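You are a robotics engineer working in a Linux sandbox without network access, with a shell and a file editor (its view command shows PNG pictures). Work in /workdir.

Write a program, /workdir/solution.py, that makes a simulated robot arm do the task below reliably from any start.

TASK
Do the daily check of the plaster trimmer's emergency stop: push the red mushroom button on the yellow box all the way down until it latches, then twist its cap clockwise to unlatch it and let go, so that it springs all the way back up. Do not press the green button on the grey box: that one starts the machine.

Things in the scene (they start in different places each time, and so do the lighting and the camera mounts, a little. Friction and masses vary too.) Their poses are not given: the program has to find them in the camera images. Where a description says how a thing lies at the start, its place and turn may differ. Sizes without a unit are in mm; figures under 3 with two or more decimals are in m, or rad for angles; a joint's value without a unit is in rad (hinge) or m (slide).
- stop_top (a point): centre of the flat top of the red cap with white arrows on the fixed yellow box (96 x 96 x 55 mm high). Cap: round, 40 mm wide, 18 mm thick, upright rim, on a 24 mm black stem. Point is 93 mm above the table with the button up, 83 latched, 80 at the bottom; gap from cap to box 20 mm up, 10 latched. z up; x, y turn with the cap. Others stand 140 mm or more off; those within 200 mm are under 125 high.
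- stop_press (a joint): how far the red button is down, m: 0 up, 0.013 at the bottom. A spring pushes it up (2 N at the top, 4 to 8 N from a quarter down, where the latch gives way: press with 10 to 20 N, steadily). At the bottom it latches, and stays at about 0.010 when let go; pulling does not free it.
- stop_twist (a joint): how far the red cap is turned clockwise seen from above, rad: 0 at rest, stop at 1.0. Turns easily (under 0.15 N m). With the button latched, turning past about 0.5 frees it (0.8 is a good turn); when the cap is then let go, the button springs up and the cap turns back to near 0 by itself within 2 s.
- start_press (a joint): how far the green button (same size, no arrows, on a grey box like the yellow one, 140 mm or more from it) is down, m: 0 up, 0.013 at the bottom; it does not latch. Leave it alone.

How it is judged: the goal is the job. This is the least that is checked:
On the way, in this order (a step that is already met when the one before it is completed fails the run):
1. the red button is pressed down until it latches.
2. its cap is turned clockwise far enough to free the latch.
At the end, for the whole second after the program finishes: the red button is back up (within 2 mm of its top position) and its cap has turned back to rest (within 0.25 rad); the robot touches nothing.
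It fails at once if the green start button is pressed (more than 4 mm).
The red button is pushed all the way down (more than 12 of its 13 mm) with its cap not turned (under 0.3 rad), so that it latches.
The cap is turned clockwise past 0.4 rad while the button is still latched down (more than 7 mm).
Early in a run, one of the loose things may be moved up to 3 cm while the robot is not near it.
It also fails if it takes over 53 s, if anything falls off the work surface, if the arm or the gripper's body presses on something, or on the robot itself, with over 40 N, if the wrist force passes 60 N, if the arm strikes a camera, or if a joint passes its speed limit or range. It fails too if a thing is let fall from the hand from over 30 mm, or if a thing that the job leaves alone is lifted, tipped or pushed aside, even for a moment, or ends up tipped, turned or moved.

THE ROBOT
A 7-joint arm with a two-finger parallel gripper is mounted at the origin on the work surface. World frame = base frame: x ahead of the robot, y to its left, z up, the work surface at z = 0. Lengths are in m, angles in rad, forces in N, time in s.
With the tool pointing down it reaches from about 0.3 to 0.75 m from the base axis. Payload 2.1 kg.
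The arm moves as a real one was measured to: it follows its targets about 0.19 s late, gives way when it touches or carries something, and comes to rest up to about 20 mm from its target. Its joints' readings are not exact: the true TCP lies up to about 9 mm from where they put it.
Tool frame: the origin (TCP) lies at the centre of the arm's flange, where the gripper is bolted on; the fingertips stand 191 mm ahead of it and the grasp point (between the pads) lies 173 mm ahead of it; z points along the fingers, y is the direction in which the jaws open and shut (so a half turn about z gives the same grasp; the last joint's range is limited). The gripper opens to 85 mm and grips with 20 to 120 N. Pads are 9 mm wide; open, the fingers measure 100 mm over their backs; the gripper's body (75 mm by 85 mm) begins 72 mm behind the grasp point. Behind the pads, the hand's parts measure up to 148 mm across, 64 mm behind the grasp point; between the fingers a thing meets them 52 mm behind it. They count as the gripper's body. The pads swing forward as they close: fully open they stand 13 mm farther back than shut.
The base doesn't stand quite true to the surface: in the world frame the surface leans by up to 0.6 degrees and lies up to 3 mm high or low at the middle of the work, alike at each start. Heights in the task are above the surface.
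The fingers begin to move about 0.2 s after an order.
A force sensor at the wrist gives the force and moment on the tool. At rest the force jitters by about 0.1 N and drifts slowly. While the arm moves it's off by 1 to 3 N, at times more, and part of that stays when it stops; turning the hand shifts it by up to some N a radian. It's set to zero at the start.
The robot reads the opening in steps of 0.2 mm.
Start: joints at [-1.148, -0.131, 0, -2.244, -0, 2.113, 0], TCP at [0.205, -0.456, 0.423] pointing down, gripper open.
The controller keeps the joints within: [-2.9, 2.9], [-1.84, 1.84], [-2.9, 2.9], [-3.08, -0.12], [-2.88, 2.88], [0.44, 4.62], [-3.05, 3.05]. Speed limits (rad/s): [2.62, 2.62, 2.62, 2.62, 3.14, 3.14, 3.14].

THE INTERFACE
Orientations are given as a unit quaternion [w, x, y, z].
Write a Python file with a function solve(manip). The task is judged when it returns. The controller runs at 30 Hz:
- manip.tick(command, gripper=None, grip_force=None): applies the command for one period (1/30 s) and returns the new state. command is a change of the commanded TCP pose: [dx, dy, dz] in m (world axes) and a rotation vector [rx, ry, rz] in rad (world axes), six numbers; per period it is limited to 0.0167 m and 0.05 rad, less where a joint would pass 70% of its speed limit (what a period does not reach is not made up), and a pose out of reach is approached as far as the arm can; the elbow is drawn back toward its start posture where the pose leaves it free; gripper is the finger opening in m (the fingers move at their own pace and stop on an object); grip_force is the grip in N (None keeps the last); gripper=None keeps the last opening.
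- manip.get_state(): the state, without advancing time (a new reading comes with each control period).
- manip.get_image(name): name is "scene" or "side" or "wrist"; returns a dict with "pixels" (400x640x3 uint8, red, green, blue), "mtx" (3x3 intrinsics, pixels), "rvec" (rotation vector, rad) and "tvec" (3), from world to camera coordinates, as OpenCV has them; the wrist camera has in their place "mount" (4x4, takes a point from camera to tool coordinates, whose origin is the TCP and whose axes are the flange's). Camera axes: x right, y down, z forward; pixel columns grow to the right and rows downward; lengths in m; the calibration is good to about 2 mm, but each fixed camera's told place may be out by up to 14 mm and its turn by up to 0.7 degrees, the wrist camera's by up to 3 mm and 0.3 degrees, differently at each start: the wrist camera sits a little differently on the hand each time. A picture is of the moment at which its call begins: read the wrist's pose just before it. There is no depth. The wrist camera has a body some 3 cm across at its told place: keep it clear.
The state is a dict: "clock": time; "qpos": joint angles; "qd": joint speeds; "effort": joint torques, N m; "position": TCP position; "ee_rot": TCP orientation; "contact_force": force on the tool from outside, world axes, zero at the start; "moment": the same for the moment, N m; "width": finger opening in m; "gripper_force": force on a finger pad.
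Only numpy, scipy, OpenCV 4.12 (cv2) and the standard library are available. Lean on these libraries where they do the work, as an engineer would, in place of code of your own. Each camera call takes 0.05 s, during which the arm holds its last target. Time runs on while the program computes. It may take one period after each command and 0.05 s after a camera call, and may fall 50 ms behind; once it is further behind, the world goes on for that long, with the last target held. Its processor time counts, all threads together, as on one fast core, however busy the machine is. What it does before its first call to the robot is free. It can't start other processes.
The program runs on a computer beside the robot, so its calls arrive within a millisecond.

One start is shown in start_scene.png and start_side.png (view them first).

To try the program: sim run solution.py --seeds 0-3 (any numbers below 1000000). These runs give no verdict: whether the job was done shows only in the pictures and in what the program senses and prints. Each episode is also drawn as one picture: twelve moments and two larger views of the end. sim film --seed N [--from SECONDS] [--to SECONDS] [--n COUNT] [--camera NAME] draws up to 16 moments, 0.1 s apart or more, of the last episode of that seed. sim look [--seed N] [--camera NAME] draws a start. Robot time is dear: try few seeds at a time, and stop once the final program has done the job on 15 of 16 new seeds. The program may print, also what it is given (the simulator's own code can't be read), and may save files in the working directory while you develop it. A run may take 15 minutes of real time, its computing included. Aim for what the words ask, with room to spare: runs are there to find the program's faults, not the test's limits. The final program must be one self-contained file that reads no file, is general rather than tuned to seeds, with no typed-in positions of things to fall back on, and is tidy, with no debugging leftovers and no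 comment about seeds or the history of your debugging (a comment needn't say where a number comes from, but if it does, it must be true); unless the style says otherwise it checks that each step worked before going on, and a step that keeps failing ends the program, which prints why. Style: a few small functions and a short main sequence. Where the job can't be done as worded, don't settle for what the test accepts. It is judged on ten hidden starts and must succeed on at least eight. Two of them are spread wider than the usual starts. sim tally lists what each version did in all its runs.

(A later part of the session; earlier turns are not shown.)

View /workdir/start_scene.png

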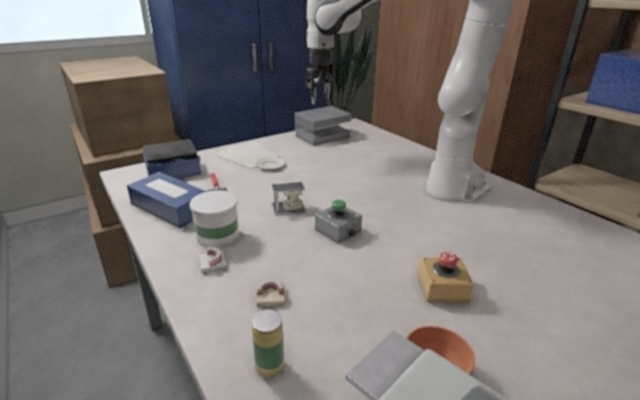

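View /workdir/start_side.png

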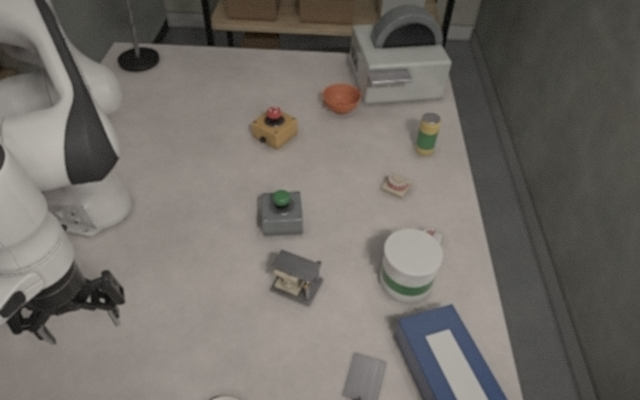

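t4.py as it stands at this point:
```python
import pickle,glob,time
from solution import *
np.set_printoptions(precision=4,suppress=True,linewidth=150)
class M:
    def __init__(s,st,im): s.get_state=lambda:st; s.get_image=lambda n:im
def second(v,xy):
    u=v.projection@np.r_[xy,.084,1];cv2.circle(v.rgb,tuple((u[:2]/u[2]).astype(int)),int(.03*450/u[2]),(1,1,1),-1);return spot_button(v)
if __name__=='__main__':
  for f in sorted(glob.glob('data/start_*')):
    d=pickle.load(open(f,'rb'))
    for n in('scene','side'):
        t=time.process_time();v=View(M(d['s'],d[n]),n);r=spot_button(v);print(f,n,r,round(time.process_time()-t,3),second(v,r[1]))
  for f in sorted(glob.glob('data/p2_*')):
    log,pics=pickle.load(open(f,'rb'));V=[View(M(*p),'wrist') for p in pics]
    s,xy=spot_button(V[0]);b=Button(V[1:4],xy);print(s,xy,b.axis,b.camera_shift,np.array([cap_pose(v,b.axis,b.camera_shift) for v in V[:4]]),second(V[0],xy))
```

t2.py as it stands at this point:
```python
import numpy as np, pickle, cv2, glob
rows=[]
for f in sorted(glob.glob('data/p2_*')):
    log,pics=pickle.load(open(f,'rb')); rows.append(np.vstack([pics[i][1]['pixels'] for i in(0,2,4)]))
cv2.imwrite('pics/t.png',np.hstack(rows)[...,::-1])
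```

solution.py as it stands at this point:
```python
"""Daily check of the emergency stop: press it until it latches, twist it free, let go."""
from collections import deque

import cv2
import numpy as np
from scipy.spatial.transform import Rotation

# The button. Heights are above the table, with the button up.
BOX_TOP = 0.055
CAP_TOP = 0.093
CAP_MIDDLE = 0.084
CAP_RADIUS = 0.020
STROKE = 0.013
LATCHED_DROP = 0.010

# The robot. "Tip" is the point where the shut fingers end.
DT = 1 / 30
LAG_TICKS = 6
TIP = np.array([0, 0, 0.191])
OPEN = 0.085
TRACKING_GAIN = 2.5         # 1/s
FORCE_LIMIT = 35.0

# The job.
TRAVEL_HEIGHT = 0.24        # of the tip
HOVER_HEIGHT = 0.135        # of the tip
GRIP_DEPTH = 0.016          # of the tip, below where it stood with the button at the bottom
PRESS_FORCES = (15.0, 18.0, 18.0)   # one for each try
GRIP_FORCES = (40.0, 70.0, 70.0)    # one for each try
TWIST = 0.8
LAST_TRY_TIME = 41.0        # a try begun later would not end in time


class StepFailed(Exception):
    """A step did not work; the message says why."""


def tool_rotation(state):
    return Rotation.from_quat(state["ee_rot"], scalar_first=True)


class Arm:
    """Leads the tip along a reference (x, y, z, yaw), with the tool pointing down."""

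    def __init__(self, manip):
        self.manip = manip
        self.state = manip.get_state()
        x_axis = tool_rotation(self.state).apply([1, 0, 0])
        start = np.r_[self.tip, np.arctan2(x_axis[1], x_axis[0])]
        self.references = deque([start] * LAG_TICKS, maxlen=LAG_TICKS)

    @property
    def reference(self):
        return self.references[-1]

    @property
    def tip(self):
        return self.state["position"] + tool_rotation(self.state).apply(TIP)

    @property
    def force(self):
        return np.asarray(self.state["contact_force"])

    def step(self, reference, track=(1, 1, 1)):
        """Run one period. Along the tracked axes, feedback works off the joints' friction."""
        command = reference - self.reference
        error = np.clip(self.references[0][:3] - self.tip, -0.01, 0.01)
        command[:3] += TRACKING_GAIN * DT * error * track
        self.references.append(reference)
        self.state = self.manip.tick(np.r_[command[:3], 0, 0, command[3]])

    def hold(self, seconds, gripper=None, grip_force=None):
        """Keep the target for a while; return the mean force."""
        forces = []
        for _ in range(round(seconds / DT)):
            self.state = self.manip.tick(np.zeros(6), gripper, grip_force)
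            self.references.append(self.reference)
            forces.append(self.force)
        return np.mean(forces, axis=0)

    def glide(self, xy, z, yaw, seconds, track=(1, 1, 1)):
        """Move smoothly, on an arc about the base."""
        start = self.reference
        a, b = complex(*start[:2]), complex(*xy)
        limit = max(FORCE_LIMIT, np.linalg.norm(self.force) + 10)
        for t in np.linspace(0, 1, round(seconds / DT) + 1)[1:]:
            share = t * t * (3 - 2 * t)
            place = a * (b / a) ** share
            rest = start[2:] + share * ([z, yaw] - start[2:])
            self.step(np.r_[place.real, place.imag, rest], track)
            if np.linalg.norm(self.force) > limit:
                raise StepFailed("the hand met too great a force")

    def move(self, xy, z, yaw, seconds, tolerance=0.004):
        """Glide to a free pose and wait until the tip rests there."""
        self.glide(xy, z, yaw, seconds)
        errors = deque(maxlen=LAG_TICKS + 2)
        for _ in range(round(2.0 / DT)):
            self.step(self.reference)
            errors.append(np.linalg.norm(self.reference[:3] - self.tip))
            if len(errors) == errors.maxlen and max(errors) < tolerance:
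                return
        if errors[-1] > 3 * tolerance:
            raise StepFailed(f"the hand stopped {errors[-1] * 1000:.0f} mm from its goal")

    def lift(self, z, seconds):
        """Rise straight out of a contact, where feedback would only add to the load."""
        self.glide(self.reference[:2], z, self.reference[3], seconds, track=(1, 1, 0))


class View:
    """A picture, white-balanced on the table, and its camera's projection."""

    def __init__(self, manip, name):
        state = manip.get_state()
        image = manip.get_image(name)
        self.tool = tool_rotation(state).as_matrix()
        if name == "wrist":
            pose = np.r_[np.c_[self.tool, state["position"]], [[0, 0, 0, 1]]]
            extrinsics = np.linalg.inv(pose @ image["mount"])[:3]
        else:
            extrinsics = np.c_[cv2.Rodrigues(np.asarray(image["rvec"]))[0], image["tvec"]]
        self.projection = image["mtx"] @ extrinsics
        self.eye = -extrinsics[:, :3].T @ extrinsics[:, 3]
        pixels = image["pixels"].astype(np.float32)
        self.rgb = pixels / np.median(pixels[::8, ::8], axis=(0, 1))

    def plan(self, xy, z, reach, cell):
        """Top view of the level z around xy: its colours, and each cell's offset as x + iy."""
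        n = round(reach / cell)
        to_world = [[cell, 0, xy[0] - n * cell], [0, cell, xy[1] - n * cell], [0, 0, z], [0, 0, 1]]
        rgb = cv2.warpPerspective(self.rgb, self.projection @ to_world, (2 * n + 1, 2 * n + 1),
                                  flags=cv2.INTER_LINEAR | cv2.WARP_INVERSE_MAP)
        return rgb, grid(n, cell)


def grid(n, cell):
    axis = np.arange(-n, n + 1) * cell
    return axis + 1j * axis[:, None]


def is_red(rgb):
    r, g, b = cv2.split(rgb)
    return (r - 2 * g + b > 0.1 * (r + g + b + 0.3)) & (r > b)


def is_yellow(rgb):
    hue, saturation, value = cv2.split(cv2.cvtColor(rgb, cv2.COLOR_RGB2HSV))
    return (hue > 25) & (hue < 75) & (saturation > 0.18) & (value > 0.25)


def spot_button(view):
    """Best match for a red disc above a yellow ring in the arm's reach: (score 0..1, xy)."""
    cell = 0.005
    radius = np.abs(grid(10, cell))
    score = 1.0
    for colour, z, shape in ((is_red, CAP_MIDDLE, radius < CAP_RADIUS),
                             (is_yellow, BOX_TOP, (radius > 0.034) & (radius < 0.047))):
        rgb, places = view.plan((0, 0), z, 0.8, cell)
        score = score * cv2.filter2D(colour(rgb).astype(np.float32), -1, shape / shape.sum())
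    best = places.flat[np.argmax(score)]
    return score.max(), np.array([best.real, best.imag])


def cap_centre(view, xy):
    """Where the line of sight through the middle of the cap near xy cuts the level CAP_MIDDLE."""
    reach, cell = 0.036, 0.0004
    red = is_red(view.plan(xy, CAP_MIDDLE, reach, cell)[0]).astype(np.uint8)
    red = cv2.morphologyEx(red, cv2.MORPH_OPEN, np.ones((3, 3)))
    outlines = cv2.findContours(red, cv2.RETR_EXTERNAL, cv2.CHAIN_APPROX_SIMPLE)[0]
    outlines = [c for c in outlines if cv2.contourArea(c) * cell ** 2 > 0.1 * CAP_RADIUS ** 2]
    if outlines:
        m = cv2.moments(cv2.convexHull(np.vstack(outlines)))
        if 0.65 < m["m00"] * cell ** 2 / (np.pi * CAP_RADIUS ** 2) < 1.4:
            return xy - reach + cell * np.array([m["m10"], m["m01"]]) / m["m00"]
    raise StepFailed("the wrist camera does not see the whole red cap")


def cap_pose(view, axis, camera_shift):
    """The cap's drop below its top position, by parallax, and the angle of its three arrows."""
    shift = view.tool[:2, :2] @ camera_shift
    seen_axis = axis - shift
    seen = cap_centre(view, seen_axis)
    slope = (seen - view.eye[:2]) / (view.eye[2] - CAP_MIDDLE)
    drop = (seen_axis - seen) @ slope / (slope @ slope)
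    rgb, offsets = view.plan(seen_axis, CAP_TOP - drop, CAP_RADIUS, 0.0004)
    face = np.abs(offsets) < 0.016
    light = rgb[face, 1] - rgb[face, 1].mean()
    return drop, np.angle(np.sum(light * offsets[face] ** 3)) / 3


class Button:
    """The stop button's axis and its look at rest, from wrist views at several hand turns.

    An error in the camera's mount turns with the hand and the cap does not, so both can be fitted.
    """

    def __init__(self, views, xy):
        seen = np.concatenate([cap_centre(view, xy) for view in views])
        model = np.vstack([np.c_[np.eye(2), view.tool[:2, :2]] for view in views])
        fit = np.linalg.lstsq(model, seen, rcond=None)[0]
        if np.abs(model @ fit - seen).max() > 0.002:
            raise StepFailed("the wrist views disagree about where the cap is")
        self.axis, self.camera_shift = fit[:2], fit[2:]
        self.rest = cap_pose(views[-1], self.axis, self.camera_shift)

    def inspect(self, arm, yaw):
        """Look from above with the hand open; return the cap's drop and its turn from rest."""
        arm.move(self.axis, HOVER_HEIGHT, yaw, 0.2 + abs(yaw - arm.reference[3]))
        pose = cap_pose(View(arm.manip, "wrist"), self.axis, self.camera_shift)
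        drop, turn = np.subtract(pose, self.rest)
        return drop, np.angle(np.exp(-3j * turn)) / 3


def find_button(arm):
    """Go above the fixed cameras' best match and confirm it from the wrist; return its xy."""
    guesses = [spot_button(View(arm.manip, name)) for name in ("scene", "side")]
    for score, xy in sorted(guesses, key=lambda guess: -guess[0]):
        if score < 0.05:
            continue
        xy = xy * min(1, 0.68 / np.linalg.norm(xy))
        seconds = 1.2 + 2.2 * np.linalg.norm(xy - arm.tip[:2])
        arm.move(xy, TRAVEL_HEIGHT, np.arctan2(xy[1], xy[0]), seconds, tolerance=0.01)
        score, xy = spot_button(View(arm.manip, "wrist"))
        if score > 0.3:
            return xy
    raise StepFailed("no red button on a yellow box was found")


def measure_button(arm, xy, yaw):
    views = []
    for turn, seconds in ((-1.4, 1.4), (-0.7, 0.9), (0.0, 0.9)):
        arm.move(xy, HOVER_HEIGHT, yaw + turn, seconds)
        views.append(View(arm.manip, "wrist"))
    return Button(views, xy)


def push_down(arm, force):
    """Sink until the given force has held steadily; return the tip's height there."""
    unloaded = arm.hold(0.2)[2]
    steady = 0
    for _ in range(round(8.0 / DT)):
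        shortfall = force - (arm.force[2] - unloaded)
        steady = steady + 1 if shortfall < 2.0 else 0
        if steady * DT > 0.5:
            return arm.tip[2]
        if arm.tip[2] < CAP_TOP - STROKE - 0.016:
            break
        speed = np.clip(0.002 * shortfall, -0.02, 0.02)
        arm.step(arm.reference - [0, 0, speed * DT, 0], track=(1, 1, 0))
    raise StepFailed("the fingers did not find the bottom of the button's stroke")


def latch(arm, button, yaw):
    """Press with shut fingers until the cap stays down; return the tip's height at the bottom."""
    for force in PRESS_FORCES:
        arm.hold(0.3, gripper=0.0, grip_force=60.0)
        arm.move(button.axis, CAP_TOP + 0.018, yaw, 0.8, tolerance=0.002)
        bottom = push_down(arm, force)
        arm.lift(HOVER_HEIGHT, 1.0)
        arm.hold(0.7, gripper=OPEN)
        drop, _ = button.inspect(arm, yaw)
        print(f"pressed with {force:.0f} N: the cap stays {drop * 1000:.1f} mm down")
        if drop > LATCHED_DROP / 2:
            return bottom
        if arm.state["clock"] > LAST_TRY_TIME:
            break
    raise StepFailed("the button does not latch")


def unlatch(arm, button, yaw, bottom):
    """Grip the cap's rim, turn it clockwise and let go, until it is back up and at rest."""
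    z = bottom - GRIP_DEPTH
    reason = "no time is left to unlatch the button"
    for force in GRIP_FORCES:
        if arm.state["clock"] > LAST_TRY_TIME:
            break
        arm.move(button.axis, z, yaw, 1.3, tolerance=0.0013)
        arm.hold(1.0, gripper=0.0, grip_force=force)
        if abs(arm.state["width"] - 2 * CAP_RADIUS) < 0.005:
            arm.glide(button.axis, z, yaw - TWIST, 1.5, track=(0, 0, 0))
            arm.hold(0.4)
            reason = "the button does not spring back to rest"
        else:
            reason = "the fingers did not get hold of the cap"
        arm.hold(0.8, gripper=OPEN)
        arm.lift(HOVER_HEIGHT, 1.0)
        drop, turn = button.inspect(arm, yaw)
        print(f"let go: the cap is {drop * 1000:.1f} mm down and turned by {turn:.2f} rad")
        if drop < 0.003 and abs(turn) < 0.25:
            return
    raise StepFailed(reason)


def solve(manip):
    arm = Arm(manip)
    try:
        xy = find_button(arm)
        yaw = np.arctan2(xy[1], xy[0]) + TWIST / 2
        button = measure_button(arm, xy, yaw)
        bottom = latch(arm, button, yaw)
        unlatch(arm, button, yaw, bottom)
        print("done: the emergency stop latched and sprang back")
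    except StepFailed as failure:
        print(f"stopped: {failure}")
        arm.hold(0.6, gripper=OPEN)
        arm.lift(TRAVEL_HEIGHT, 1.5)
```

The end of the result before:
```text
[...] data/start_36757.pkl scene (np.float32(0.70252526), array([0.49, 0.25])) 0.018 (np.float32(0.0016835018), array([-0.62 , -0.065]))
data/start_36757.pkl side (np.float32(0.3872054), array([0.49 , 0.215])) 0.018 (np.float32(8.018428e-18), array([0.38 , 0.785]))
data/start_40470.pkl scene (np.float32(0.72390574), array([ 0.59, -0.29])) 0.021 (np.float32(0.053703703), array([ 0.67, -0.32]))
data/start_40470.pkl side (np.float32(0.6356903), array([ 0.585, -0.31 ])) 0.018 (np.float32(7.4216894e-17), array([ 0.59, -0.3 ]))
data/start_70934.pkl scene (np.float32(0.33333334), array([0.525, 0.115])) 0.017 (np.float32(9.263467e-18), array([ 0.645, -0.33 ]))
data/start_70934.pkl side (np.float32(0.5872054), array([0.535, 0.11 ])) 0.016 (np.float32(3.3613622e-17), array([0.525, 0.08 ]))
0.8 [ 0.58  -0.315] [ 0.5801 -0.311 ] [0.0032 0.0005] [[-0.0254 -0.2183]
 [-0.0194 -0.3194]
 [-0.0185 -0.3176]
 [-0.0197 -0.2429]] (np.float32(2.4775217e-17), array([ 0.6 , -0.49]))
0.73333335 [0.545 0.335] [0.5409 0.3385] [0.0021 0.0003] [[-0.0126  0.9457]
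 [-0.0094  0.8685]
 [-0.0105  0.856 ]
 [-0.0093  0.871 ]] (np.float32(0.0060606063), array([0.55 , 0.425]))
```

```bash
cd /workdir; python3 - <<'E'
s=open('solution.py').read()
s=s.replace("""    shift = view.tool[:2, :2] @ camera_shift
    seen_axis = axis - shift
""","""    seen_axis = axis + view.tool[:2, :2] @ camera_shift
""")
open('solution.py','w').write(s)
E
cat > t5.py <<'E'
from t4 import *
rows=[]
for f in sorted(glob.glob('data/start_*')):
    d=pickle.load(open(f,'rb'));row=[]
    for n in('scene','side'):
        v=View(M(d['s'],d[n]),n);s,xy=spot_button(v);rgb,o=v.plan(xy,.055,.08,.0008)
        ring=(abs(o)>.034)&(abs(o)<.047)
        print(f,n,np.median(d[n]['pixels'],(0,1)),np.percentile(cv2.cvtColor(rgb,cv2.COLOR_RGB2HSV)[ring],[30,70],axis=0).ravel())
        row+=[(rgb*150).clip(0,255),np.dstack([is_red(rgb),is_yellow(rgb),ring*.5])*255]
    rows.append(np.vstack(row))
cv2.imwrite('pics/t.png',np.hstack(rows)[...,::-1].astype('u1'))
E
python3 t5.py
```

View /workdir/pics/t.png

```text
data/start_15837.pkl scene [94. 84. 91.] [53.8059  0.2461  1.6966 57.4425  0.2906  1.8401]
data/start_15837.pkl side [107. 100.  95.] [39.5085  0.3042  1.1028 41.7278  0.3363  1.2523]
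data/start_17302.pkl scene [109. 100.  95.] [55.0628  0.2786  1.2639 56.2367  0.3015  1.548 ]
data/start_17302.pkl side [100.  96.  92.] [43.0516  0.1797  1.4227 44.9821  0.2605  1.7619]
data/start_30525.pkl scene [105.  97.  94.] [57.8426  0.2636  1.2257 59.4133  0.3036  1.5554]
data/start_30525.pkl side [105. 100.  95.] [46.1017  0.3296  1.235  47.2128  0.362   1.4269]
data/start_36757.pkl scene [114. 107. 102.] [37.6957  0.3247  1.3031 38.3634  0.3499  1.4021]
data/start_36757.pkl side [117. 111. 105.] [35.257   0.2657  1.0014 36.0177  0.3597  1.319 ]
data/start_40470.pkl scene [111. 109. 102.] [31.721   0.3108  1.2787 33.9259  0.3651  1.4092]
data/start_40470.pkl side [110. 105. 100.] [34.8625  0.3412  1.1966 35.825   0.3647  1.2951]
data/start_70934.pkl scene [105.  96.  93.] [55.4718  0.2456  1.4282 57.1522  0.278   1.5995]
data/start_70934.pkl side [94. 89. 84.] [44.0671  0.2814  1.5091 44.8458  0.3273  1.7038]
```

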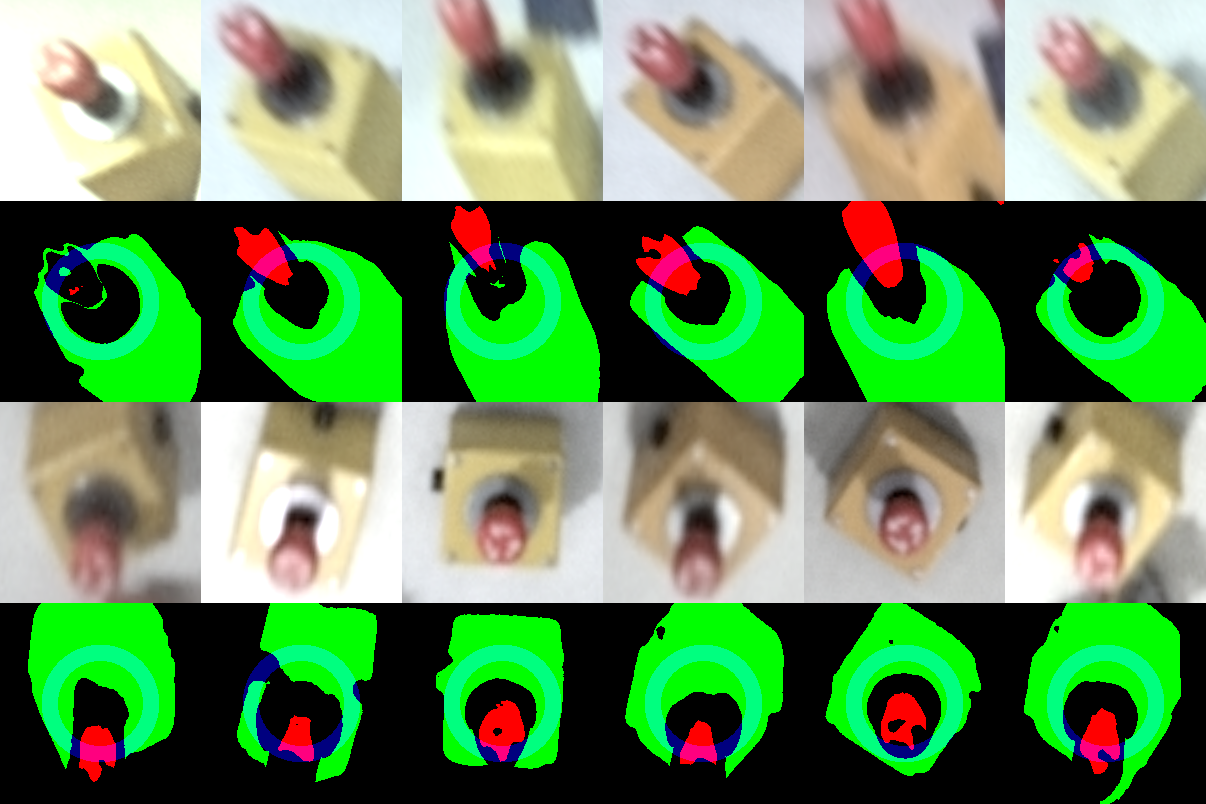

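```bash
cd /workdir; python3 - <<'E'
s=open('solution.py').read()
s=s.replace("""        self.rgb = pixels / np.median(pixels[::8, ::8], axis=(0, 1))
""","""        samples = pixels[::8, ::8].reshape(-1, 3)
        table = samples[samples[:, 1] >= np.percentile(samples[:, 1], 60)]
        self.rgb = pixels / np.median(table, axis=0)
""").replace("0.1 * (r + g + b + 0.3)","0.08 * (r + g + b + 0.3)").replace("saturation > 0.18","saturation > 0.16").replace("value > 0.25","value > 0.2")
s=s.replace("""    best = places.flat""","""    score *= (np.abs(places) > 0.2) & (np.abs(places) < 0.85) & (places.real > -0.1)
    best = places.flat""")
open('solution.py','w').write(s)
E
python3 t4.py
cat > wrap.txt <<'E'

_solve=solve
def solve(m):
    import pickle
    log=[];pics=[]
    class W:
        get_state=staticmethod(m.get_state)
        def tick(s,c,g=None,f=None):
            st=m.tick(c,g,f);log.append((c,g,st));return st
        def get_image(s,n):
            st=m.get_state();im=m.get_image(n);pics.append((n,st,im));return im
    try:_solve(W())
    finally:
        k=abs(hash(tuple(np.ravel(pics[0][2]['tvec']))))%100000;print('log',k,log[-1][2]['position'])
        pickle.dump((log,pics),open(f'/workdir/data/run_{k}.pkl','wb'))
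E
cat solution.py wrap.txt > dev.py; sim run dev.py --seeds 0-1
```

```text
data/start_15837.pkl scene (np.float32(0.4818182), array([0.525, 0.335])) 0.026 (np.float32(0.026262628), array([0.57, 0.46]))
data/start_15837.pkl side (np.float32(0.79629636), array([0.525, 0.33 ])) 0.022 (np.float32(0.061279465), array([0.555, 0.4  ]))
data/start_17302.pkl scene (np.float32(0.773064), array([0.43 , 0.095])) 0.019 (np.float32(0.0062289564), array([0.8  , 0.215]))
data/start_17302.pkl side (np.float32(0.4808081), array([0.42 , 0.105])) 0.018 (np.float32(2.9769837e-17), array([0.555, 0.33 ]))
data/start_30525.pkl scene (np.float32(0.7848485), array([ 0.595, -0.175])) 0.018 (np.float32(0.013468014), array([ 0.64, -0.25]))
data/start_30525.pkl side (np.float32(0.8006734), array([ 0.575, -0.22 ])) 0.021 (np.float32(8.1668693e-17), array([ 0.575, -0.26 ]))
data/start_36757.pkl scene (np.float32(0.7890573), array([0.49 , 0.245])) 0.021 (np.float32(0.015151516), array([0.795, 0.195]))
data/start_36757.pkl side (np.float32(0.60673404), array([0.49, 0.22])) 0.021 (np.float32(1.0550502e-17), array([ 0.62 , -0.465]))
data/start_40470.pkl scene (np.float32(0.7777778), array([ 0.585, -0.295])) 0.02 (np.float32(0.059259262), array([ 0.67, -0.33]))
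data/start_40470.pkl side (np.float32(0.7946128), array([ 0.585, -0.31 ])) 0.019 (np.float32(1.2667732e-16), array([0.59, 0.32]))
data/start_70934.pkl scene (np.float32(0.7777778), array([0.525, 0.115])) 0.02 (np.float32(8.029348e-18), array([ 0.645, -0.305]))
data/start_70934.pkl side (np.float32(0.72053874), array([0.535, 0.115])) 0.019 (np.float32(4.0834112e-17), array([0.55, 0.08]))
0.8888889 [ 0.58  -0.315] [ 0.5801 -0.311 ] [0.0029 0.0006] [[ 0.0001 -0.2633]
 [-0.0001 -0.2271]
 [ 0.0002 -0.2369]
 [-0.     -0.2472]] (np.float32(2.800317e-17), array([ 0.6  , -0.505]))
0.7659933 [0.545 0.34 ] [0.5407 0.3385] [0.0016 0.0005] [[-0.0001  0.8511]
 [-0.0002  0.8493]
 [-0.0002  0.8425]
 [ 0.0002  0.8416]] (np.float32(0.009259259), array([0.715, 0.15 ]))
seed 0: ran (26.9 s)
  peaks (forces smoothed over 0.04 s; joint_speed as a share of its limit): {'wrist_N': 15.9, 'joint_speed': 0.37}
  printed:
    pressed with 15 N: the cap stays 7.9 mm down
    let go: the cap is -1.2 mm down and turned by -0.01 rad
    done: the emergency stop latched and sprang back
    log 70934 [0.54159878 0.11407038 0.32679371]
seed 1: ran (25.8 s)
  peaks (forces smoothed over 0.04 s; joint_speed as a share of its limit): {'wrist_N': 15.13, 'joint_speed': 0.36}
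  printed:
    pressed with 15 N: the cap stays 7.7 mm down
    let go: the cap is -0.4 mm down and turned by 0.03 rad
    done: the emergency stop latched and sprang back
    log 30525 [ 0.57336718 -0.2139912   0.32644397]
seed 0 drawn, picture: /workdir/pics/film_10_0.png
seed 1 drawn, picture: /workdir/pics/film_10_1.png
2 run
```

View /workdir/pics/film_10_0.png

```bash
cd /workdir; cat > t6.py <<'E'
from t4 import *
import sys
np.set_printoptions(precision=1)
log,pics=pickle.load(open(f'data/run_{sys.argv[1]}.pkl','rb'))
V=[View(M(s,i),n) for n,s,i in pics];b=Button(V[3:6],spot_button(V[2])[1]);print(b.camera_shift*1e3,[round(s['clock'],1) for n,s,i in pics])
for c,g,s in log[int(float(sys.argv[2])*30)::5]:
    R=tool_rotation(s);print('%.1f'%s['clock'],(s['position']+R.apply(TIP)-np.r_[b.axis,0])*1e3,'tilt',R.as_matrix()[:2,2]*57.3,'yaw %.2f'%np.arctan2(*R.as_matrix()[1::-1,0]),'F',s['contact_force'],'Mz %.2f w %.1f g %.0f'%(s['moment'][2],s['width']*1e3,s['gripper_force']))
E
python3 t6.py 70934 9; sim film --seed 0 --from 12 --to 26 --n 16 --camera wrist
```

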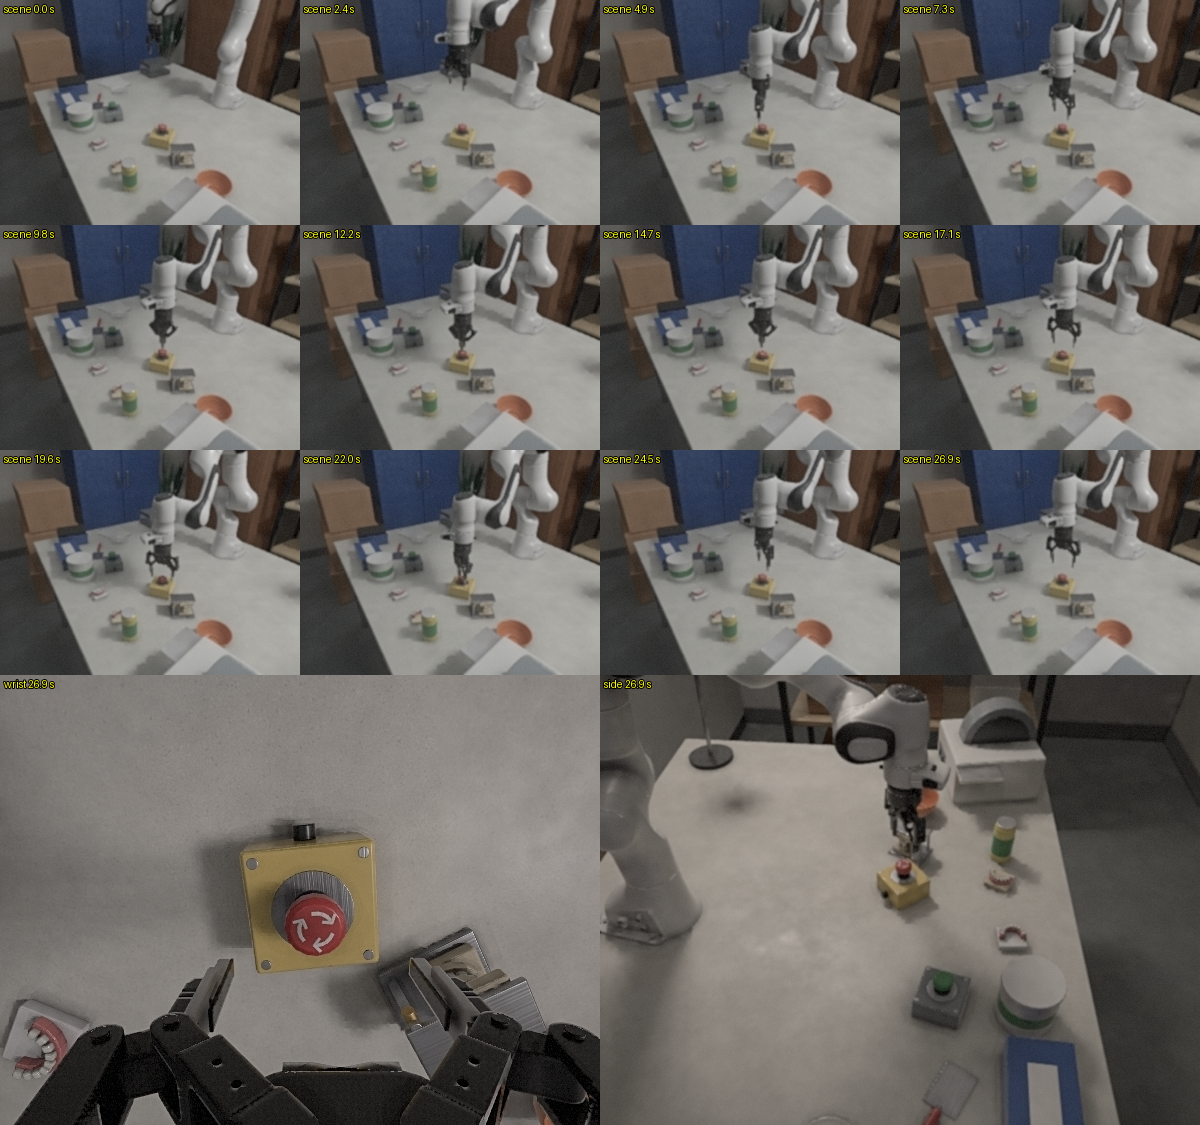

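```text
[ 5.  -0.2] [0.0, 0.1, 3.0, 5.5, 6.8, 8.0, 16.2, 25.6]
9.3 [ -3.6  -0.8 112.3] tilt [-0.7 -0.5] yaw 0.59 F [-7.7 -6.4 -0.2] Mz 0.10 w 0.0 g 0
9.5 [ -3.1  -0.8 109.7] tilt [-0.7 -0.5] yaw 0.59 F [-8.2 -6.5 -0.1] Mz 0.10 w 0.0 g 0
9.7 [ -2.9  -0.9 109.2] tilt [-0.7 -0.5] yaw 0.59 F [-8.2 -6.7  0.2] Mz 0.09 w 0.0 g 0
9.8 [ -2.8  -1.  109.2] tilt [-0.7 -0.6] yaw 0.59 F [-8.1 -6.7  0.2] Mz 0.10 w 0.0 g 0
10.0 [ -2.6  -0.9 109.4] tilt [-0.6 -0.6] yaw 0.59 F [-8.  -6.5 -0. ] Mz 0.10 w 0.0 g 0
10.2 [ -1.4  -0.6 110.3] tilt [-0.5 -0.6] yaw 0.59 F [-8.2 -6.1  0. ] Mz 0.10 w 0.0 g 0
10.3 [ -0.2  -0.4 111.2] tilt [-0.4 -0.6] yaw 0.59 F [-7.8 -6.5 -0.2] Mz 0.09 w 0.0 g 0
10.5 [  0.3  -0.2 111.7] tilt [-0.3 -0.7] yaw 0.59 F [-8.  -6.3  0.1] Mz 0.10 w 0.0 g 0
10.7 [  0.3  -0.3 111.6] tilt [-0.3 -0.7] yaw 0.59 F [-7.9 -6.4  0.1] Mz 0.09 w 0.0 g 0
10.8 [  0.1  -0.4 110.9] tilt [-0.4 -0.7] yaw 0.59 F [-8.2 -6.6  0.1] Mz 0.10 w 0.0 g 0
11.0 [ -0.3  -0.4 108.4] tilt [-0.5 -0.8] yaw 0.59 F [-7.7 -6.5 -0.3] Mz 0.09 w 0.0 g 0
11.2 [ -0.1  -0.2 104.9] tilt [-0.5 -0.8] yaw 0.60 F [-8.6 -6.2 -0.1] Mz 0.10 w 0.0 g 0
11.3 [  0.3   0.  101.4] tilt [-0.6 -0.8] yaw 0.60 F [-8.4 -6.6 -0.1] Mz 0.10 w 0.0 g 0
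11.5 [ 0.6  0.2 98.1] tilt [-0.6 -0.8] yaw 0.60 F [-8.1 -6.5 -0.7] Mz 0.10 w 0.0 g 0
11.7 [ 0.9  0.2 96.2] tilt [-0.6 -0.8] yaw 0.60 F [-9.3 -6.8  3.1] Mz 0.10 w -0.0 g 1
11.8 [ 0.9  0.2 96.1] tilt [-0.6 -0.8] yaw 0.59 F [-9.5 -6.8  3.5] Mz 0.10 w -0.0 g 2
12.0 [ 0.9  0.3 94.8] tilt [-0.6 -0.8] yaw 0.59 F [-9.6 -7.   4.3] Mz 0.09 w -0.0 g 2
12.2 [ 0.9  0.3 92.8] tilt [-0.7 -0.8] yaw 0.59 F [-10.1  -6.9   4.6] Mz 0.10 w -0.0 g 2
12.3 [ 0.9  0.4 89.7] tilt [-0.7 -0.8] yaw 0.59 F [-10.   -6.5   4.8] Mz 0.10 w -0.0 g 2
12.5 [ 1.   0.4 85.5] tilt [-0.8 -0.8] yaw 0.59 F [-10.   -6.4   4.9] Mz 0.10 w -0.0 g 2
12.7 [ 1.1  0.4 83.7] tilt [-0.8 -0.8] yaw 0.59 F [-12.3  -7.4  10.2] Mz 0.10 w -0.0 g 5
12.8 [ 1.   0.4 83.7] tilt [-0.8 -0.8] yaw 0.59 F [-12.   -7.1  10.2] Mz 0.10 w -0.0 g 5
13.0 [ 1.1  0.4 83.6] tilt [-0.8 -0.8] yaw 0.59 F [-12.   -7.2  11. ] Mz 0.10 w -0.0 g 5
13.2 [ 1.   0.4 83.6] tilt [-0.7 -0.8] yaw 0.59 F [-12.5  -7.1  12.6] Mz 0.09 w -0.0 g 6
13.3 [ 1.   0.3 83.5] tilt [-0.7 -0.8] yaw 0.59 F [-12.9  -7.3  13.4] Mz 0.10 w -0.0 g 7
13.5 [ 1.   0.4 83.5] tilt [-0.7 -0.8] yaw 0.59 F [-13.   -7.4  14.2] Mz 0.10 w 0.0 g 7
13.7 [ 1.1  0.4 83.5] tilt [-0.7 -0.8] yaw 0.59 F [-13.1  -7.3  14.8] Mz 0.11 w 0.0 g 7
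13.8 [ 1.   0.4 83.4] tilt [-0.7 -0.8] yaw 0.59 F [-13.4  -7.4  15.1] Mz 0.10 w 0.0 g 7
14.0 [ 1.   0.4 83.5] tilt [-0.7 -0.8] yaw 0.59 F [-12.4  -7.   12.4] Mz 0.10 w 0.0 g 6
14.2 [ 1.   0.4 83.8] tilt [-0.7 -0.8] yaw 0.59 F [-11.4  -6.6   5.7] Mz 0.10 w -0.0 g 3
14.3 [ 1.3  0.4 86.8] tilt [-0.5 -0.7] yaw 0.59 F [-12.4  -7.    4. ] Mz 0.09 w -0.0 g 2
14.5 [ 4.7  0.6 96.7] tilt [ 0.3 -0.6] yaw 0.59 F [-7.6 -5.8 -0.1] Mz 0.09 w 0.0 g 0
14.7 [  4.2   0.  111.1] tilt [ 0.6 -0.6] yaw 0.59 F [-8.  -6.6 -0.1] Mz 0.09 w 0.0 g 0
14.8 [  2.8  -0.1 124.8] tilt [ 0.7 -0.6] yaw 0.59 F [-8.7 -6.3 -0.3] Mz 0.10 w 0.0 g 0
15.0 [  2.1   0.2 130.6] tilt [ 0.9 -0.5] yaw 0.59 F [-8.2 -6.5 -0.1] Mz 0.09 w 3.6 g 0
15.2 [  1.8   0.2 130.7] tilt [ 0.8 -0.5] yaw 0.59 F [-8.3 -6.3 -0.1] Mz 0.10 w 28.4 g 0
15.3 [  1.8   0.  130.6] tilt [ 0.8 -0.6] yaw 0.59 F [-8.  -6.4 -0.1] Mz 0.09 w 53.5 g 0
15.5 [  1.8   0.1 130.7] tilt [ 0.8 -0.6] yaw 0.59 F [-7.9 -6.6 -0.1] Mz 0.11 w 78.4 g 0
15.7 [  1.6   0.  130.6] tilt [ 0.8 -0.6] yaw 0.59 F [-7.9 -6.5 -0.4] Mz 0.09 w 85.0 g 0
15.8 [  1.3   0.1 130.5] tilt [ 0.7 -0.6] yaw 0.59 F [-7.9 -6.2 -0.3] Mz 0.09 w 85.0 g 0
16.0 [  0.9   0.2 131.2] tilt [ 0.7 -0.6] yaw 0.59 F [-7.9 -6.3 -0.1] Mz 0.08 w 85.0 g 0
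16.2 [  0.6   0.1 133. ] tilt [ 0.7 -0.6] yaw 0.59 F [-8.  -6.5 -0.3] Mz 0.10 w 85.0 g 0
16.4 [  0.2   0.1 135.3] tilt [ 0.7 -0.6] yaw 0.59 F [-8.3 -6.6 -0.1] Mz 0.09 w 85.0 g 0
16.6 [  0.3   0.1 135.6] tilt [ 0.7 -0.6] yaw 0.59 F [-8.  -6.2 -0.1] Mz 0.09 w 85.0 g 0
16.7 [ -1.2  -0.3 134.3] tilt [ 0.5 -0.6] yaw 0.59 F [-7.9 -5.7  0. ] Mz 0.09 w 85.0 g 0
16.9 [ -6.2  -1.4 127.9] tilt [-0.2 -0.8] yaw 0.59 F [-7.3 -6.7  0.7] Mz 0.08 w 85.0 g 0
17.1 [ -7.4  -1.4 114.5] tilt [-0.4 -0.8] yaw 0.59 F [-7.7 -7.   0.9] Mz 0.09 w 85.0 g 0
17.2 [-5.8 -0.8 96.5] tilt [-0.5 -0.8] yaw 0.59 F [-7.8 -6.6 -0.4] Mz 0.09 w 85.0 g 0
17.4 [-4.4 -0.6 79.1] tilt [-0.6 -0.7] yaw 0.59 F [-7.9 -6.8 -0.8] Mz 0.10 w 85.0 g 0
17.6 [-3.8 -0.5 67.2] tilt [-0.7 -0.7] yaw 0.59 F [-7.9 -5.8 -1.1] Mz 0.09 w 85.0 g 0
17.7 [-3.6 -0.6 62.7] tilt [-0.7 -0.7] yaw 0.59 F [-8.6 -5.9 -0.4] Mz 0.10 w 85.0 g 0
17.9 [-1.4 -0.2 64.2] tilt [-0.5 -0.7] yaw 0.59 F [-7.9 -6.1 -0.1] Mz 0.09 w 85.0 g 0
18.1 [ 1.5  0.3 66.3] tilt [-0.2 -0.6] yaw 0.59 F [-8.  -6.4  0.2] Mz 0.09 w 85.0 g 0
18.2 [ 2.5  0.5 67. ] tilt [-0.1 -0.6] yaw 0.59 F [-8.  -6.5 -0.1] Mz 0.09 w 85.0 g 0
18.4 [ 2.4  0.5 66.9] tilt [-0.1 -0.6] yaw 0.59 F [-7.9 -6.1 -0.1] Mz 0.09 w 85.0 g 0
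18.6 [ 2.5  0.6 67. ] tilt [-0.1 -0.6] yaw 0.59 F [-7.9 -6.4 -0.1] Mz 0.10 w 85.0 g 0
18.7 [ 2.5  0.5 67. ] tilt [-0.1 -0.6] yaw 0.59 F [-8.1 -6.4 -0.1] Mz 0.10 w 85.0 g 0
18.9 [ 2.5  0.5 67. ] tilt [-0.1 -0.6] yaw 0.59 F [-7.9 -6.4 -0. ] Mz 0.09 w 85.0 g 0
19.1 [ 2.5  0.5 67. ] tilt [-0.1 -0.6] yaw 0.59 F [-7.9 -6.5 -0.1] Mz 0.10 w 85.0 g 0
19.2 [ 2.5  0.5 67. ] tilt [-0.1 -0.6] yaw 0.59 F [-8.  -6.3 -0.2] Mz 0.09 w 85.0 g 0
19.4 [ 2.4  0.5 67. ] tilt [-0.1 -0.6] yaw 0.59 F [-8.1 -6.3 -0. ] Mz 0.09 w 85.0 g 0
19.6 [ 2.4  0.5 67. ] tilt [-0.1 -0.6] yaw 0.59 F [-8.1 -6.5 -0.3] Mz 0.10 w 85.0 g 0
19.7 [ 2.4  0.5 66.9] tilt [-0.1 -0.6] yaw 0.59 F [-8.2 -6.5  0.1] Mz 0.10 w 85.0 g 0
19.9 [ 2.2  0.5 66.8] tilt [-0.1 -0.6] yaw 0.59 F [-8.  -6.4 -0.2] Mz 0.10 w 71.6 g 0
20.1 [ 2.1  0.5 66.7] tilt [-0.1 -0.6] yaw 0.59 F [-8.1 -6.4 -0.3] Mz 0.09 w 46.7 g 0
20.2 [ 1.1  2.2 67.7] tilt [-0.2 -0.4] yaw 0.59 F [-9.1 -6.8  1.4] Mz 0.10 w 37.4 g 45
20.4 [ 1.1  2.2 67.8] tilt [-0.2 -0.4] yaw 0.59 F [-8.7 -6.2  1.4] Mz 0.09 w 37.4 g 45
20.6 [ 1.2  2.1 67.8] tilt [-0.2 -0.4] yaw 0.59 F [-8.9 -6.2  1.2] Mz 0.09 w 37.4 g 45
20.7 [ 1.2  2.2 67.8] tilt [-0.2 -0.4] yaw 0.59 F [-8.8 -6.2  1.4] Mz 0.09 w 37.4 g 45
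20.9 [ 1.2  2.1 67.8] tilt [-0.2 -0.4] yaw 0.59 F [-8.9 -5.6  1.3] Mz 0.10 w 37.4 g 45
21.1 [ 1.1  2.  67.8] tilt [-0.2 -0.2] yaw 0.55 F [-9.1 -5.   1.4] Mz 0.10 w 37.4 g 45
21.2 [ 1.2  1.9 67.8] tilt [-0.2 -0.2] yaw 0.46 F [-7.6 -4.9  1.9] Mz 0.10 w 37.4 g 45
21.4 [ 1.2  1.8 67.8] tilt [-0.2 -0.2] yaw 0.34 F [-8.7 -3.5  0.9] Mz 0.12 w 37.4 g 45
21.6 [ 1.4  1.7 68.1] tilt [-0.2 -0.3] yaw 0.21 F [-10.8  -2.8   3.8] Mz 0.11 w 37.4 g 45
21.7 [ 1.4  1.6 68.6] tilt [-0.1 -0.3] yaw 0.09 F [-9.7 -2.8  3.7] Mz 0.13 w 37.4 g 45
21.9 [ 1.4  1.4 68.7] tilt [-0.1 -0.3] yaw -0.02 F [-9.1 -2.3  3.9] Mz 0.11 w 37.4 g 45
22.1 [ 1.4  1.3 68.7] tilt [-0.1 -0.3] yaw -0.11 F [-9.  -1.8  3.6] Mz 0.12 w 37.4 g 45
22.2 [ 1.4  1.3 68.7] tilt [-0.1 -0.3] yaw -0.15 F [-8.6 -1.8  3.4] Mz 0.11 w 37.4 g 45
22.4 [ 1.4  1.3 68.7] tilt [-0.1 -0.3] yaw -0.16 F [-8.6 -1.7  3.4] Mz 0.11 w 37.4 g 45
22.6 [ 1.3  1.3 68.7] tilt [-0.1 -0.3] yaw -0.17 F [-8.6 -1.8  3.2] Mz 0.11 w 37.4 g 45
22.7 [ 1.4  1.3 68.7] tilt [-0.1 -0.3] yaw -0.17 F [-5.9 -1.7  0.5] Mz 0.05 w 41.1 g 0
22.9 [ 1.   1.2 68.4] tilt [-0.2 -0.3] yaw -0.17 F [-6.  -1.5 -0. ] Mz 0.05 w 66.0 g 0
23.1 [ 1.   1.1 68.4] tilt [-0.2 -0.3] yaw -0.17 F [-6.2 -1.7  0.2] Mz 0.04 w 85.0 g 0
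23.2 [ 1.   1.2 68.4] tilt [-0.2 -0.3] yaw -0.17 F [-6.  -1.5 -0.1] Mz 0.04 w 85.0 g 0
23.4 [ 1.   1.2 68.4] tilt [-0.2 -0.3] yaw -0.17 F [-6.  -1.7 -0.2] Mz 0.05 w 85.0 g 0
23.6 [ 1.   1.1 68.4] tilt [-0.2 -0.3] yaw -0.17 F [-6.  -1.6 -0.2] Mz 0.05 w 85.0 g 0
23.7 [ 2.6  1.4 72.2] tilt [ 0.2 -0.2] yaw -0.17 F [-6.4 -1.7 -0.1] Mz 0.04 w 85.0 g 0
23.9 [ 2.9  1.3 84.4] tilt [ 0.4 -0.1] yaw -0.17 F [-5.8 -1.8 -0.7] Mz 0.04 w 85.0 g 0
24.1 [  1.3   1.  102.3] tilt [0.5 0.1] yaw -0.17 F [-6.7 -0.9 -0.6] Mz 0.05 w 85.0 g 0
24.2 [ -0.7   0.7 119.2] tilt [0.6 0.3] yaw -0.18 F [-5.6 -1.5  0.7] Mz 0.04 w 85.0 g 0
24.4 [ -2.    0.3 129.8] tilt [0.7 0.5] yaw -0.18 F [-6.4 -1.9  0.1] Mz 0.04 w 85.0 g 0
24.6 [ -2.5   0.8 132.7] tilt [0.7 0.5] yaw -0.17 F [-5.9 -2.   0.1] Mz 0.05 w 85.0 g 0
24.7 [ -2.8   2.4 133.1] tilt [0.6 0.5] yaw -0.08 F [-7.6 -2.6 -0.5] Mz 0.05 w 85.0 g 0
24.9 [ -2.1   2.1 134.1] tilt [0.6 0.6] yaw 0.08 F [-6.9 -2.6 -0.1] Mz 0.07 w 85.0 g 0
25.1 [ -1.1   0.5 135.1] tilt [0.6 0.7] yaw 0.27 F [-7.4 -4.3 -0.5] Mz 0.09 w 85.0 g 0
25.2 [ -0.5  -0.4 135.7] tilt [0.6 0.7] yaw 0.44 F [-7.3 -6.1  0.5] Mz 0.09 w 85.0 g 0
25.4 [ -0.4  -0.4 135.8] tilt [0.6 0.7] yaw 0.54 F [-8.4 -6.  -0.3] Mz 0.10 w 85.0 g 0
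25.6 [ -0.5  -0.  135.8] tilt [0.6 0.7] yaw 0.57 F [-8.  -6.5 -0.2] Mz 0.10 w 85.0 g 0
picture: /workdir/pics/part_0_0.png
```

View /workdir/pics/part_0_0.png

```bash
cd /workdir; python3 t6.py 30525 9 | awk 'NR%2==1'
```

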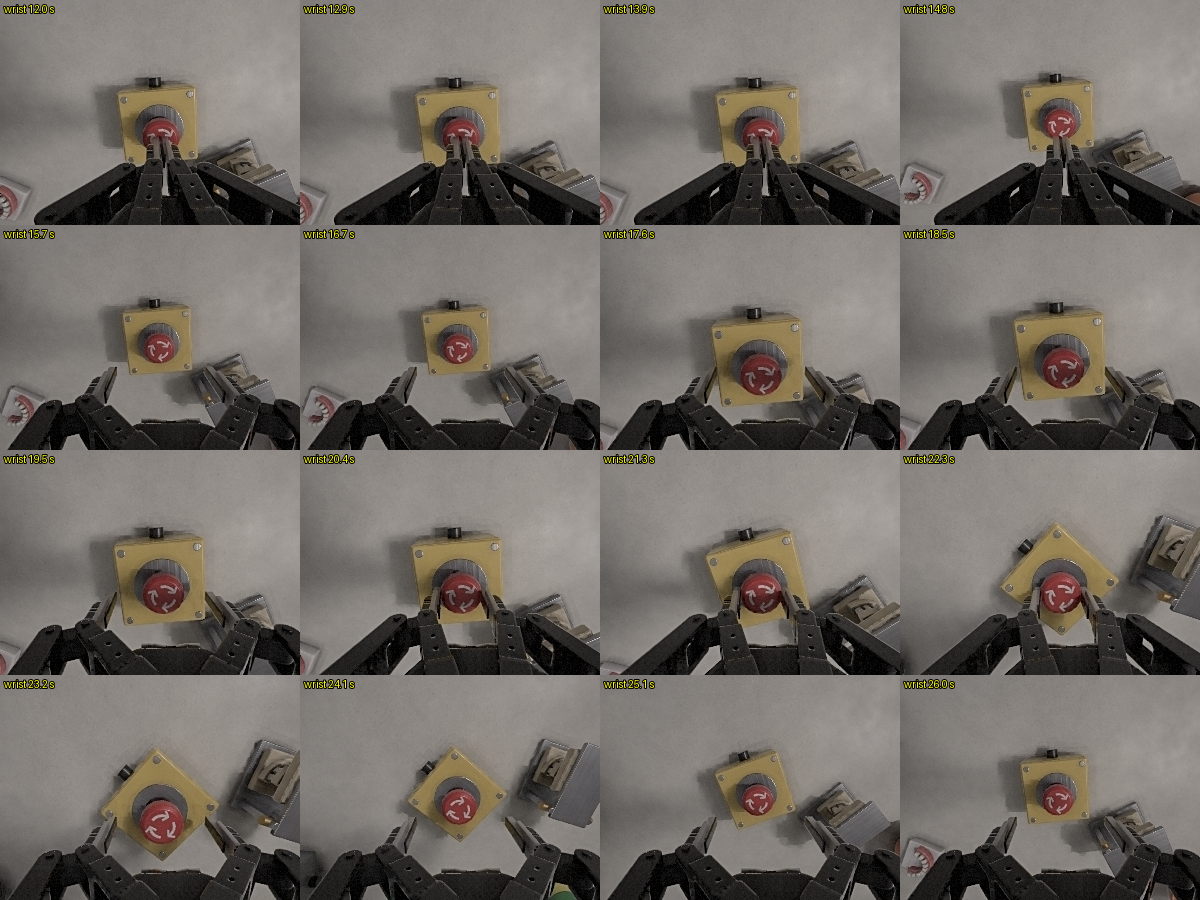

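```text
[4.6 2.4] [0.0, 0.1, 2.5, 4.2, 5.5, 6.7, 15.1, 24.4]
9.5 [  0.4  -0.8 110.9] tilt [-0.7 -0.2] yaw 0.03 F [ 1.6  4.9 -0.1] Mz 0.09 w 0.0 g 0
9.8 [ -0.1  -0.6 108.2] tilt [-0.9 -0.3] yaw 0.03 F [1.7 4.6 0.3] Mz 0.08 w 0.0 g 0
10.2 [  0.6  -0.5 101.2] tilt [-0.9 -0.3] yaw 0.03 F [1.7 4.9 0.7] Mz 0.09 w 0.0 g 0
10.5 [ 1.2 -0.5 96.2] tilt [-0.9 -0.3] yaw 0.03 F [0.7 5.1 3. ] Mz 0.08 w -0.0 g 1
10.8 [ 1.3 -0.5 95. ] tilt [-1.  -0.3] yaw 0.03 F [-0.   5.5  4.3] Mz 0.09 w -0.0 g 2
11.2 [ 1.3 -0.5 90.4] tilt [-1.  -0.3] yaw 0.03 F [0.3 5.1 4.3] Mz 0.09 w -0.0 g 2
11.5 [ 1.4 -0.5 83.6] tilt [-0.9 -0.3] yaw 0.03 F [-1.5  5.9  8.8] Mz 0.09 w -0.0 g 4
11.8 [ 1.3 -0.5 83.5] tilt [-0.9 -0.3] yaw 0.03 F [-1.5  5.8 10.8] Mz 0.09 w 0.0 g 5
12.2 [ 1.3 -0.4 83.4] tilt [-0.9 -0.3] yaw 0.03 F [-2.3  6.  13.4] Mz 0.09 w 0.0 g 7
12.5 [ 1.3 -0.4 83.3] tilt [-0.9 -0.3] yaw 0.03 F [-2.4  6.2 14.5] Mz 0.10 w 0.0 g 7
12.8 [ 1.3 -0.4 83.4] tilt [-0.7 -0.4] yaw 0.02 F [-1.7  5.9 12.8] Mz 0.09 w 0.0 g 6
13.2 [ 1.6 -0.5 85.6] tilt [-0.6 -0.4] yaw 0.02 F [-2.1  6.6  4.6] Mz 0.09 w -0.0 g 2
13.5 [  3.6  -1.5 107.6] tilt [ 0.3 -0.8] yaw 0.02 F [ 1.2  4.8 -0.2] Mz 0.08 w 0.0 g 0
13.8 [  1.6  -0.6 130.1] tilt [ 0.5 -0.9] yaw 0.02 F [2.1 4.6 0. ] Mz 0.09 w 0.0 g 0
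14.2 [  1.2  -0.5 130.5] tilt [ 0.4 -0.9] yaw 0.02 F [1.8 4.8 0.1] Mz 0.09 w 48.5 g 0
14.5 [  1.1  -0.5 130.4] tilt [ 0.4 -0.9] yaw 0.02 F [ 1.6  5.1 -0.3] Mz 0.09 w 85.0 g 0
14.8 [  0.7  -0.3 130.8] tilt [ 0.4 -0.8] yaw 0.02 F [ 1.7  4.9 -0.1] Mz 0.09 w 85.0 g 0
15.2 [  0.   -0.  134.9] tilt [ 0.4 -0.8] yaw 0.02 F [ 1.4  4.7 -0.3] Mz 0.08 w 85.0 g 0
15.6 [ -0.6   0.3 134.9] tilt [ 0.3 -0.8] yaw 0.02 F [1.6 4.7 0.1] Mz 0.09 w 85.0 g 0
15.9 [ -8.3   3.2 120.1] tilt [-0.8 -0.4] yaw 0.02 F [1.3 4.7 0.6] Mz 0.08 w 85.0 g 0
16.2 [-5.5  2.3 85.1] tilt [-0.9 -0.3] yaw 0.02 F [ 0.9  4.5 -0.5] Mz 0.09 w 85.0 g 0
16.6 [-4.4  1.7 63.5] tilt [-1.  -0.2] yaw 0.02 F [ 1.3  4.9 -0.6] Mz 0.09 w 85.0 g 0
16.9 [ 1.5 -0.6 66.8] tilt [-0.5 -0.4] yaw 0.02 F [1.8 4.7 0. ] Mz 0.08 w 85.0 g 0
17.2 [ 2.7 -1.  67.8] tilt [-0.3 -0.5] yaw 0.02 F [1.5 4.7 0.1] Mz 0.08 w 85.0 g 0
17.6 [ 2.7 -0.9 67.8] tilt [-0.3 -0.5] yaw 0.02 F [ 1.5  4.7 -0. ] Mz 0.09 w 85.0 g 0
17.9 [ 2.7 -0.9 67.8] tilt [-0.3 -0.5] yaw 0.02 F [1.6 4.7 0.2] Mz 0.09 w 85.0 g 0
18.2 [ 1.9 -0.7 67.2] tilt [-0.4 -0.4] yaw 0.02 F [1.8 4.6 0.4] Mz 0.08 w 85.0 g 0
18.6 [ 0.4 -0.2 65.9] tilt [-0.6 -0.4] yaw 0.02 F [1.5 4.7 0.1] Mz 0.08 w 85.0 g 0
18.9 [ 0.3 -0.2 65.9] tilt [-0.6 -0.4] yaw 0.02 F [ 1.8  4.6 -0.2] Mz 0.07 w 56.6 g 0
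19.2 [ 0.6  1.1 66.3] tilt [-0.5 -0.2] yaw 0.02 F [-1.1  5.7  4. ] Mz 0.08 w 37.6 g 45
19.6 [ 0.6  1.1 66.3] tilt [-0.5 -0.2] yaw 0.02 F [-1.1  6.   3.9] Mz 0.08 w 37.6 g 45
19.9 [ 0.5  1.1 66.3] tilt [-0.5 -0. ] yaw 0.00 F [-0.6  6.6  4. ] Mz 0.09 w 37.6 g 45
20.2 [ 0.5  1.2 66.3] tilt [-0.5  0. ] yaw -0.18 F [-1.3  6.6  4.3] Mz 0.10 w 37.6 g 45
20.6 [ 0.6  1.4 66.5] tilt [-0.4 -0. ] yaw -0.43 F [-1.   4.5  4.1] Mz 0.11 w 37.6 g 45
20.9 [ 0.6  1.6 66.7] tilt [-0.4 -0. ] yaw -0.65 F [-1.7  2.9  3.5] Mz 0.10 w 37.6 g 45
21.2 [ 0.7  1.6 66.8] tilt [-0.4 -0.1] yaw -0.73 F [-0.9  3.4  3.6] Mz 0.09 w 37.6 g 45
21.6 [ 0.7  1.6 66.8] tilt [-0.4 -0.1] yaw -0.74 F [-1.   3.7  3.8] Mz 0.09 w 37.6 g 45
21.9 [ 0.4  1.6 66.6] tilt [-0.5 -0.1] yaw -0.74 F [1.3 1.6 0.2] Mz 0.03 w 80.9 g 0
22.2 [ 0.3  1.4 66.6] tilt [-0.5 -0.1] yaw -0.74 F [1.3 1.5 0.1] Mz 0.03 w 85.0 g 0
22.6 [ 0.2  0.2 67.3] tilt [-0.4 -0. ] yaw -0.74 F [ 1.2  1.4 -0.6] Mz 0.03 w 85.0 g 0
22.9 [ 3.5  0.1 91.4] tilt [ 0.6 -0. ] yaw -0.75 F [ 1.3  1.7 -0.2] Mz 0.03 w 85.0 g 0
23.2 [  1.2   1.3 123.6] tilt [0.9 0.2] yaw -0.75 F [2.1 1.2 0.4] Mz 0.03 w 85.0 g 0
23.6 [ -0.4   1.2 130.6] tilt [ 0.7 -0.1] yaw -0.70 F [1.2 1.6 0.1] Mz 0.03 w 85.0 g 0
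23.9 [ -0.5   1.  133.1] tilt [0.7 0. ] yaw -0.38 F [ 1.8  3.6 -0.3] Mz 0.06 w 85.0 g 0
24.2 [ -0.3  -0.2 135.4] tilt [0.8 0.2] yaw -0.06 F [1.3 4.6 0.4] Mz 0.07 w 85.0 g 0
```

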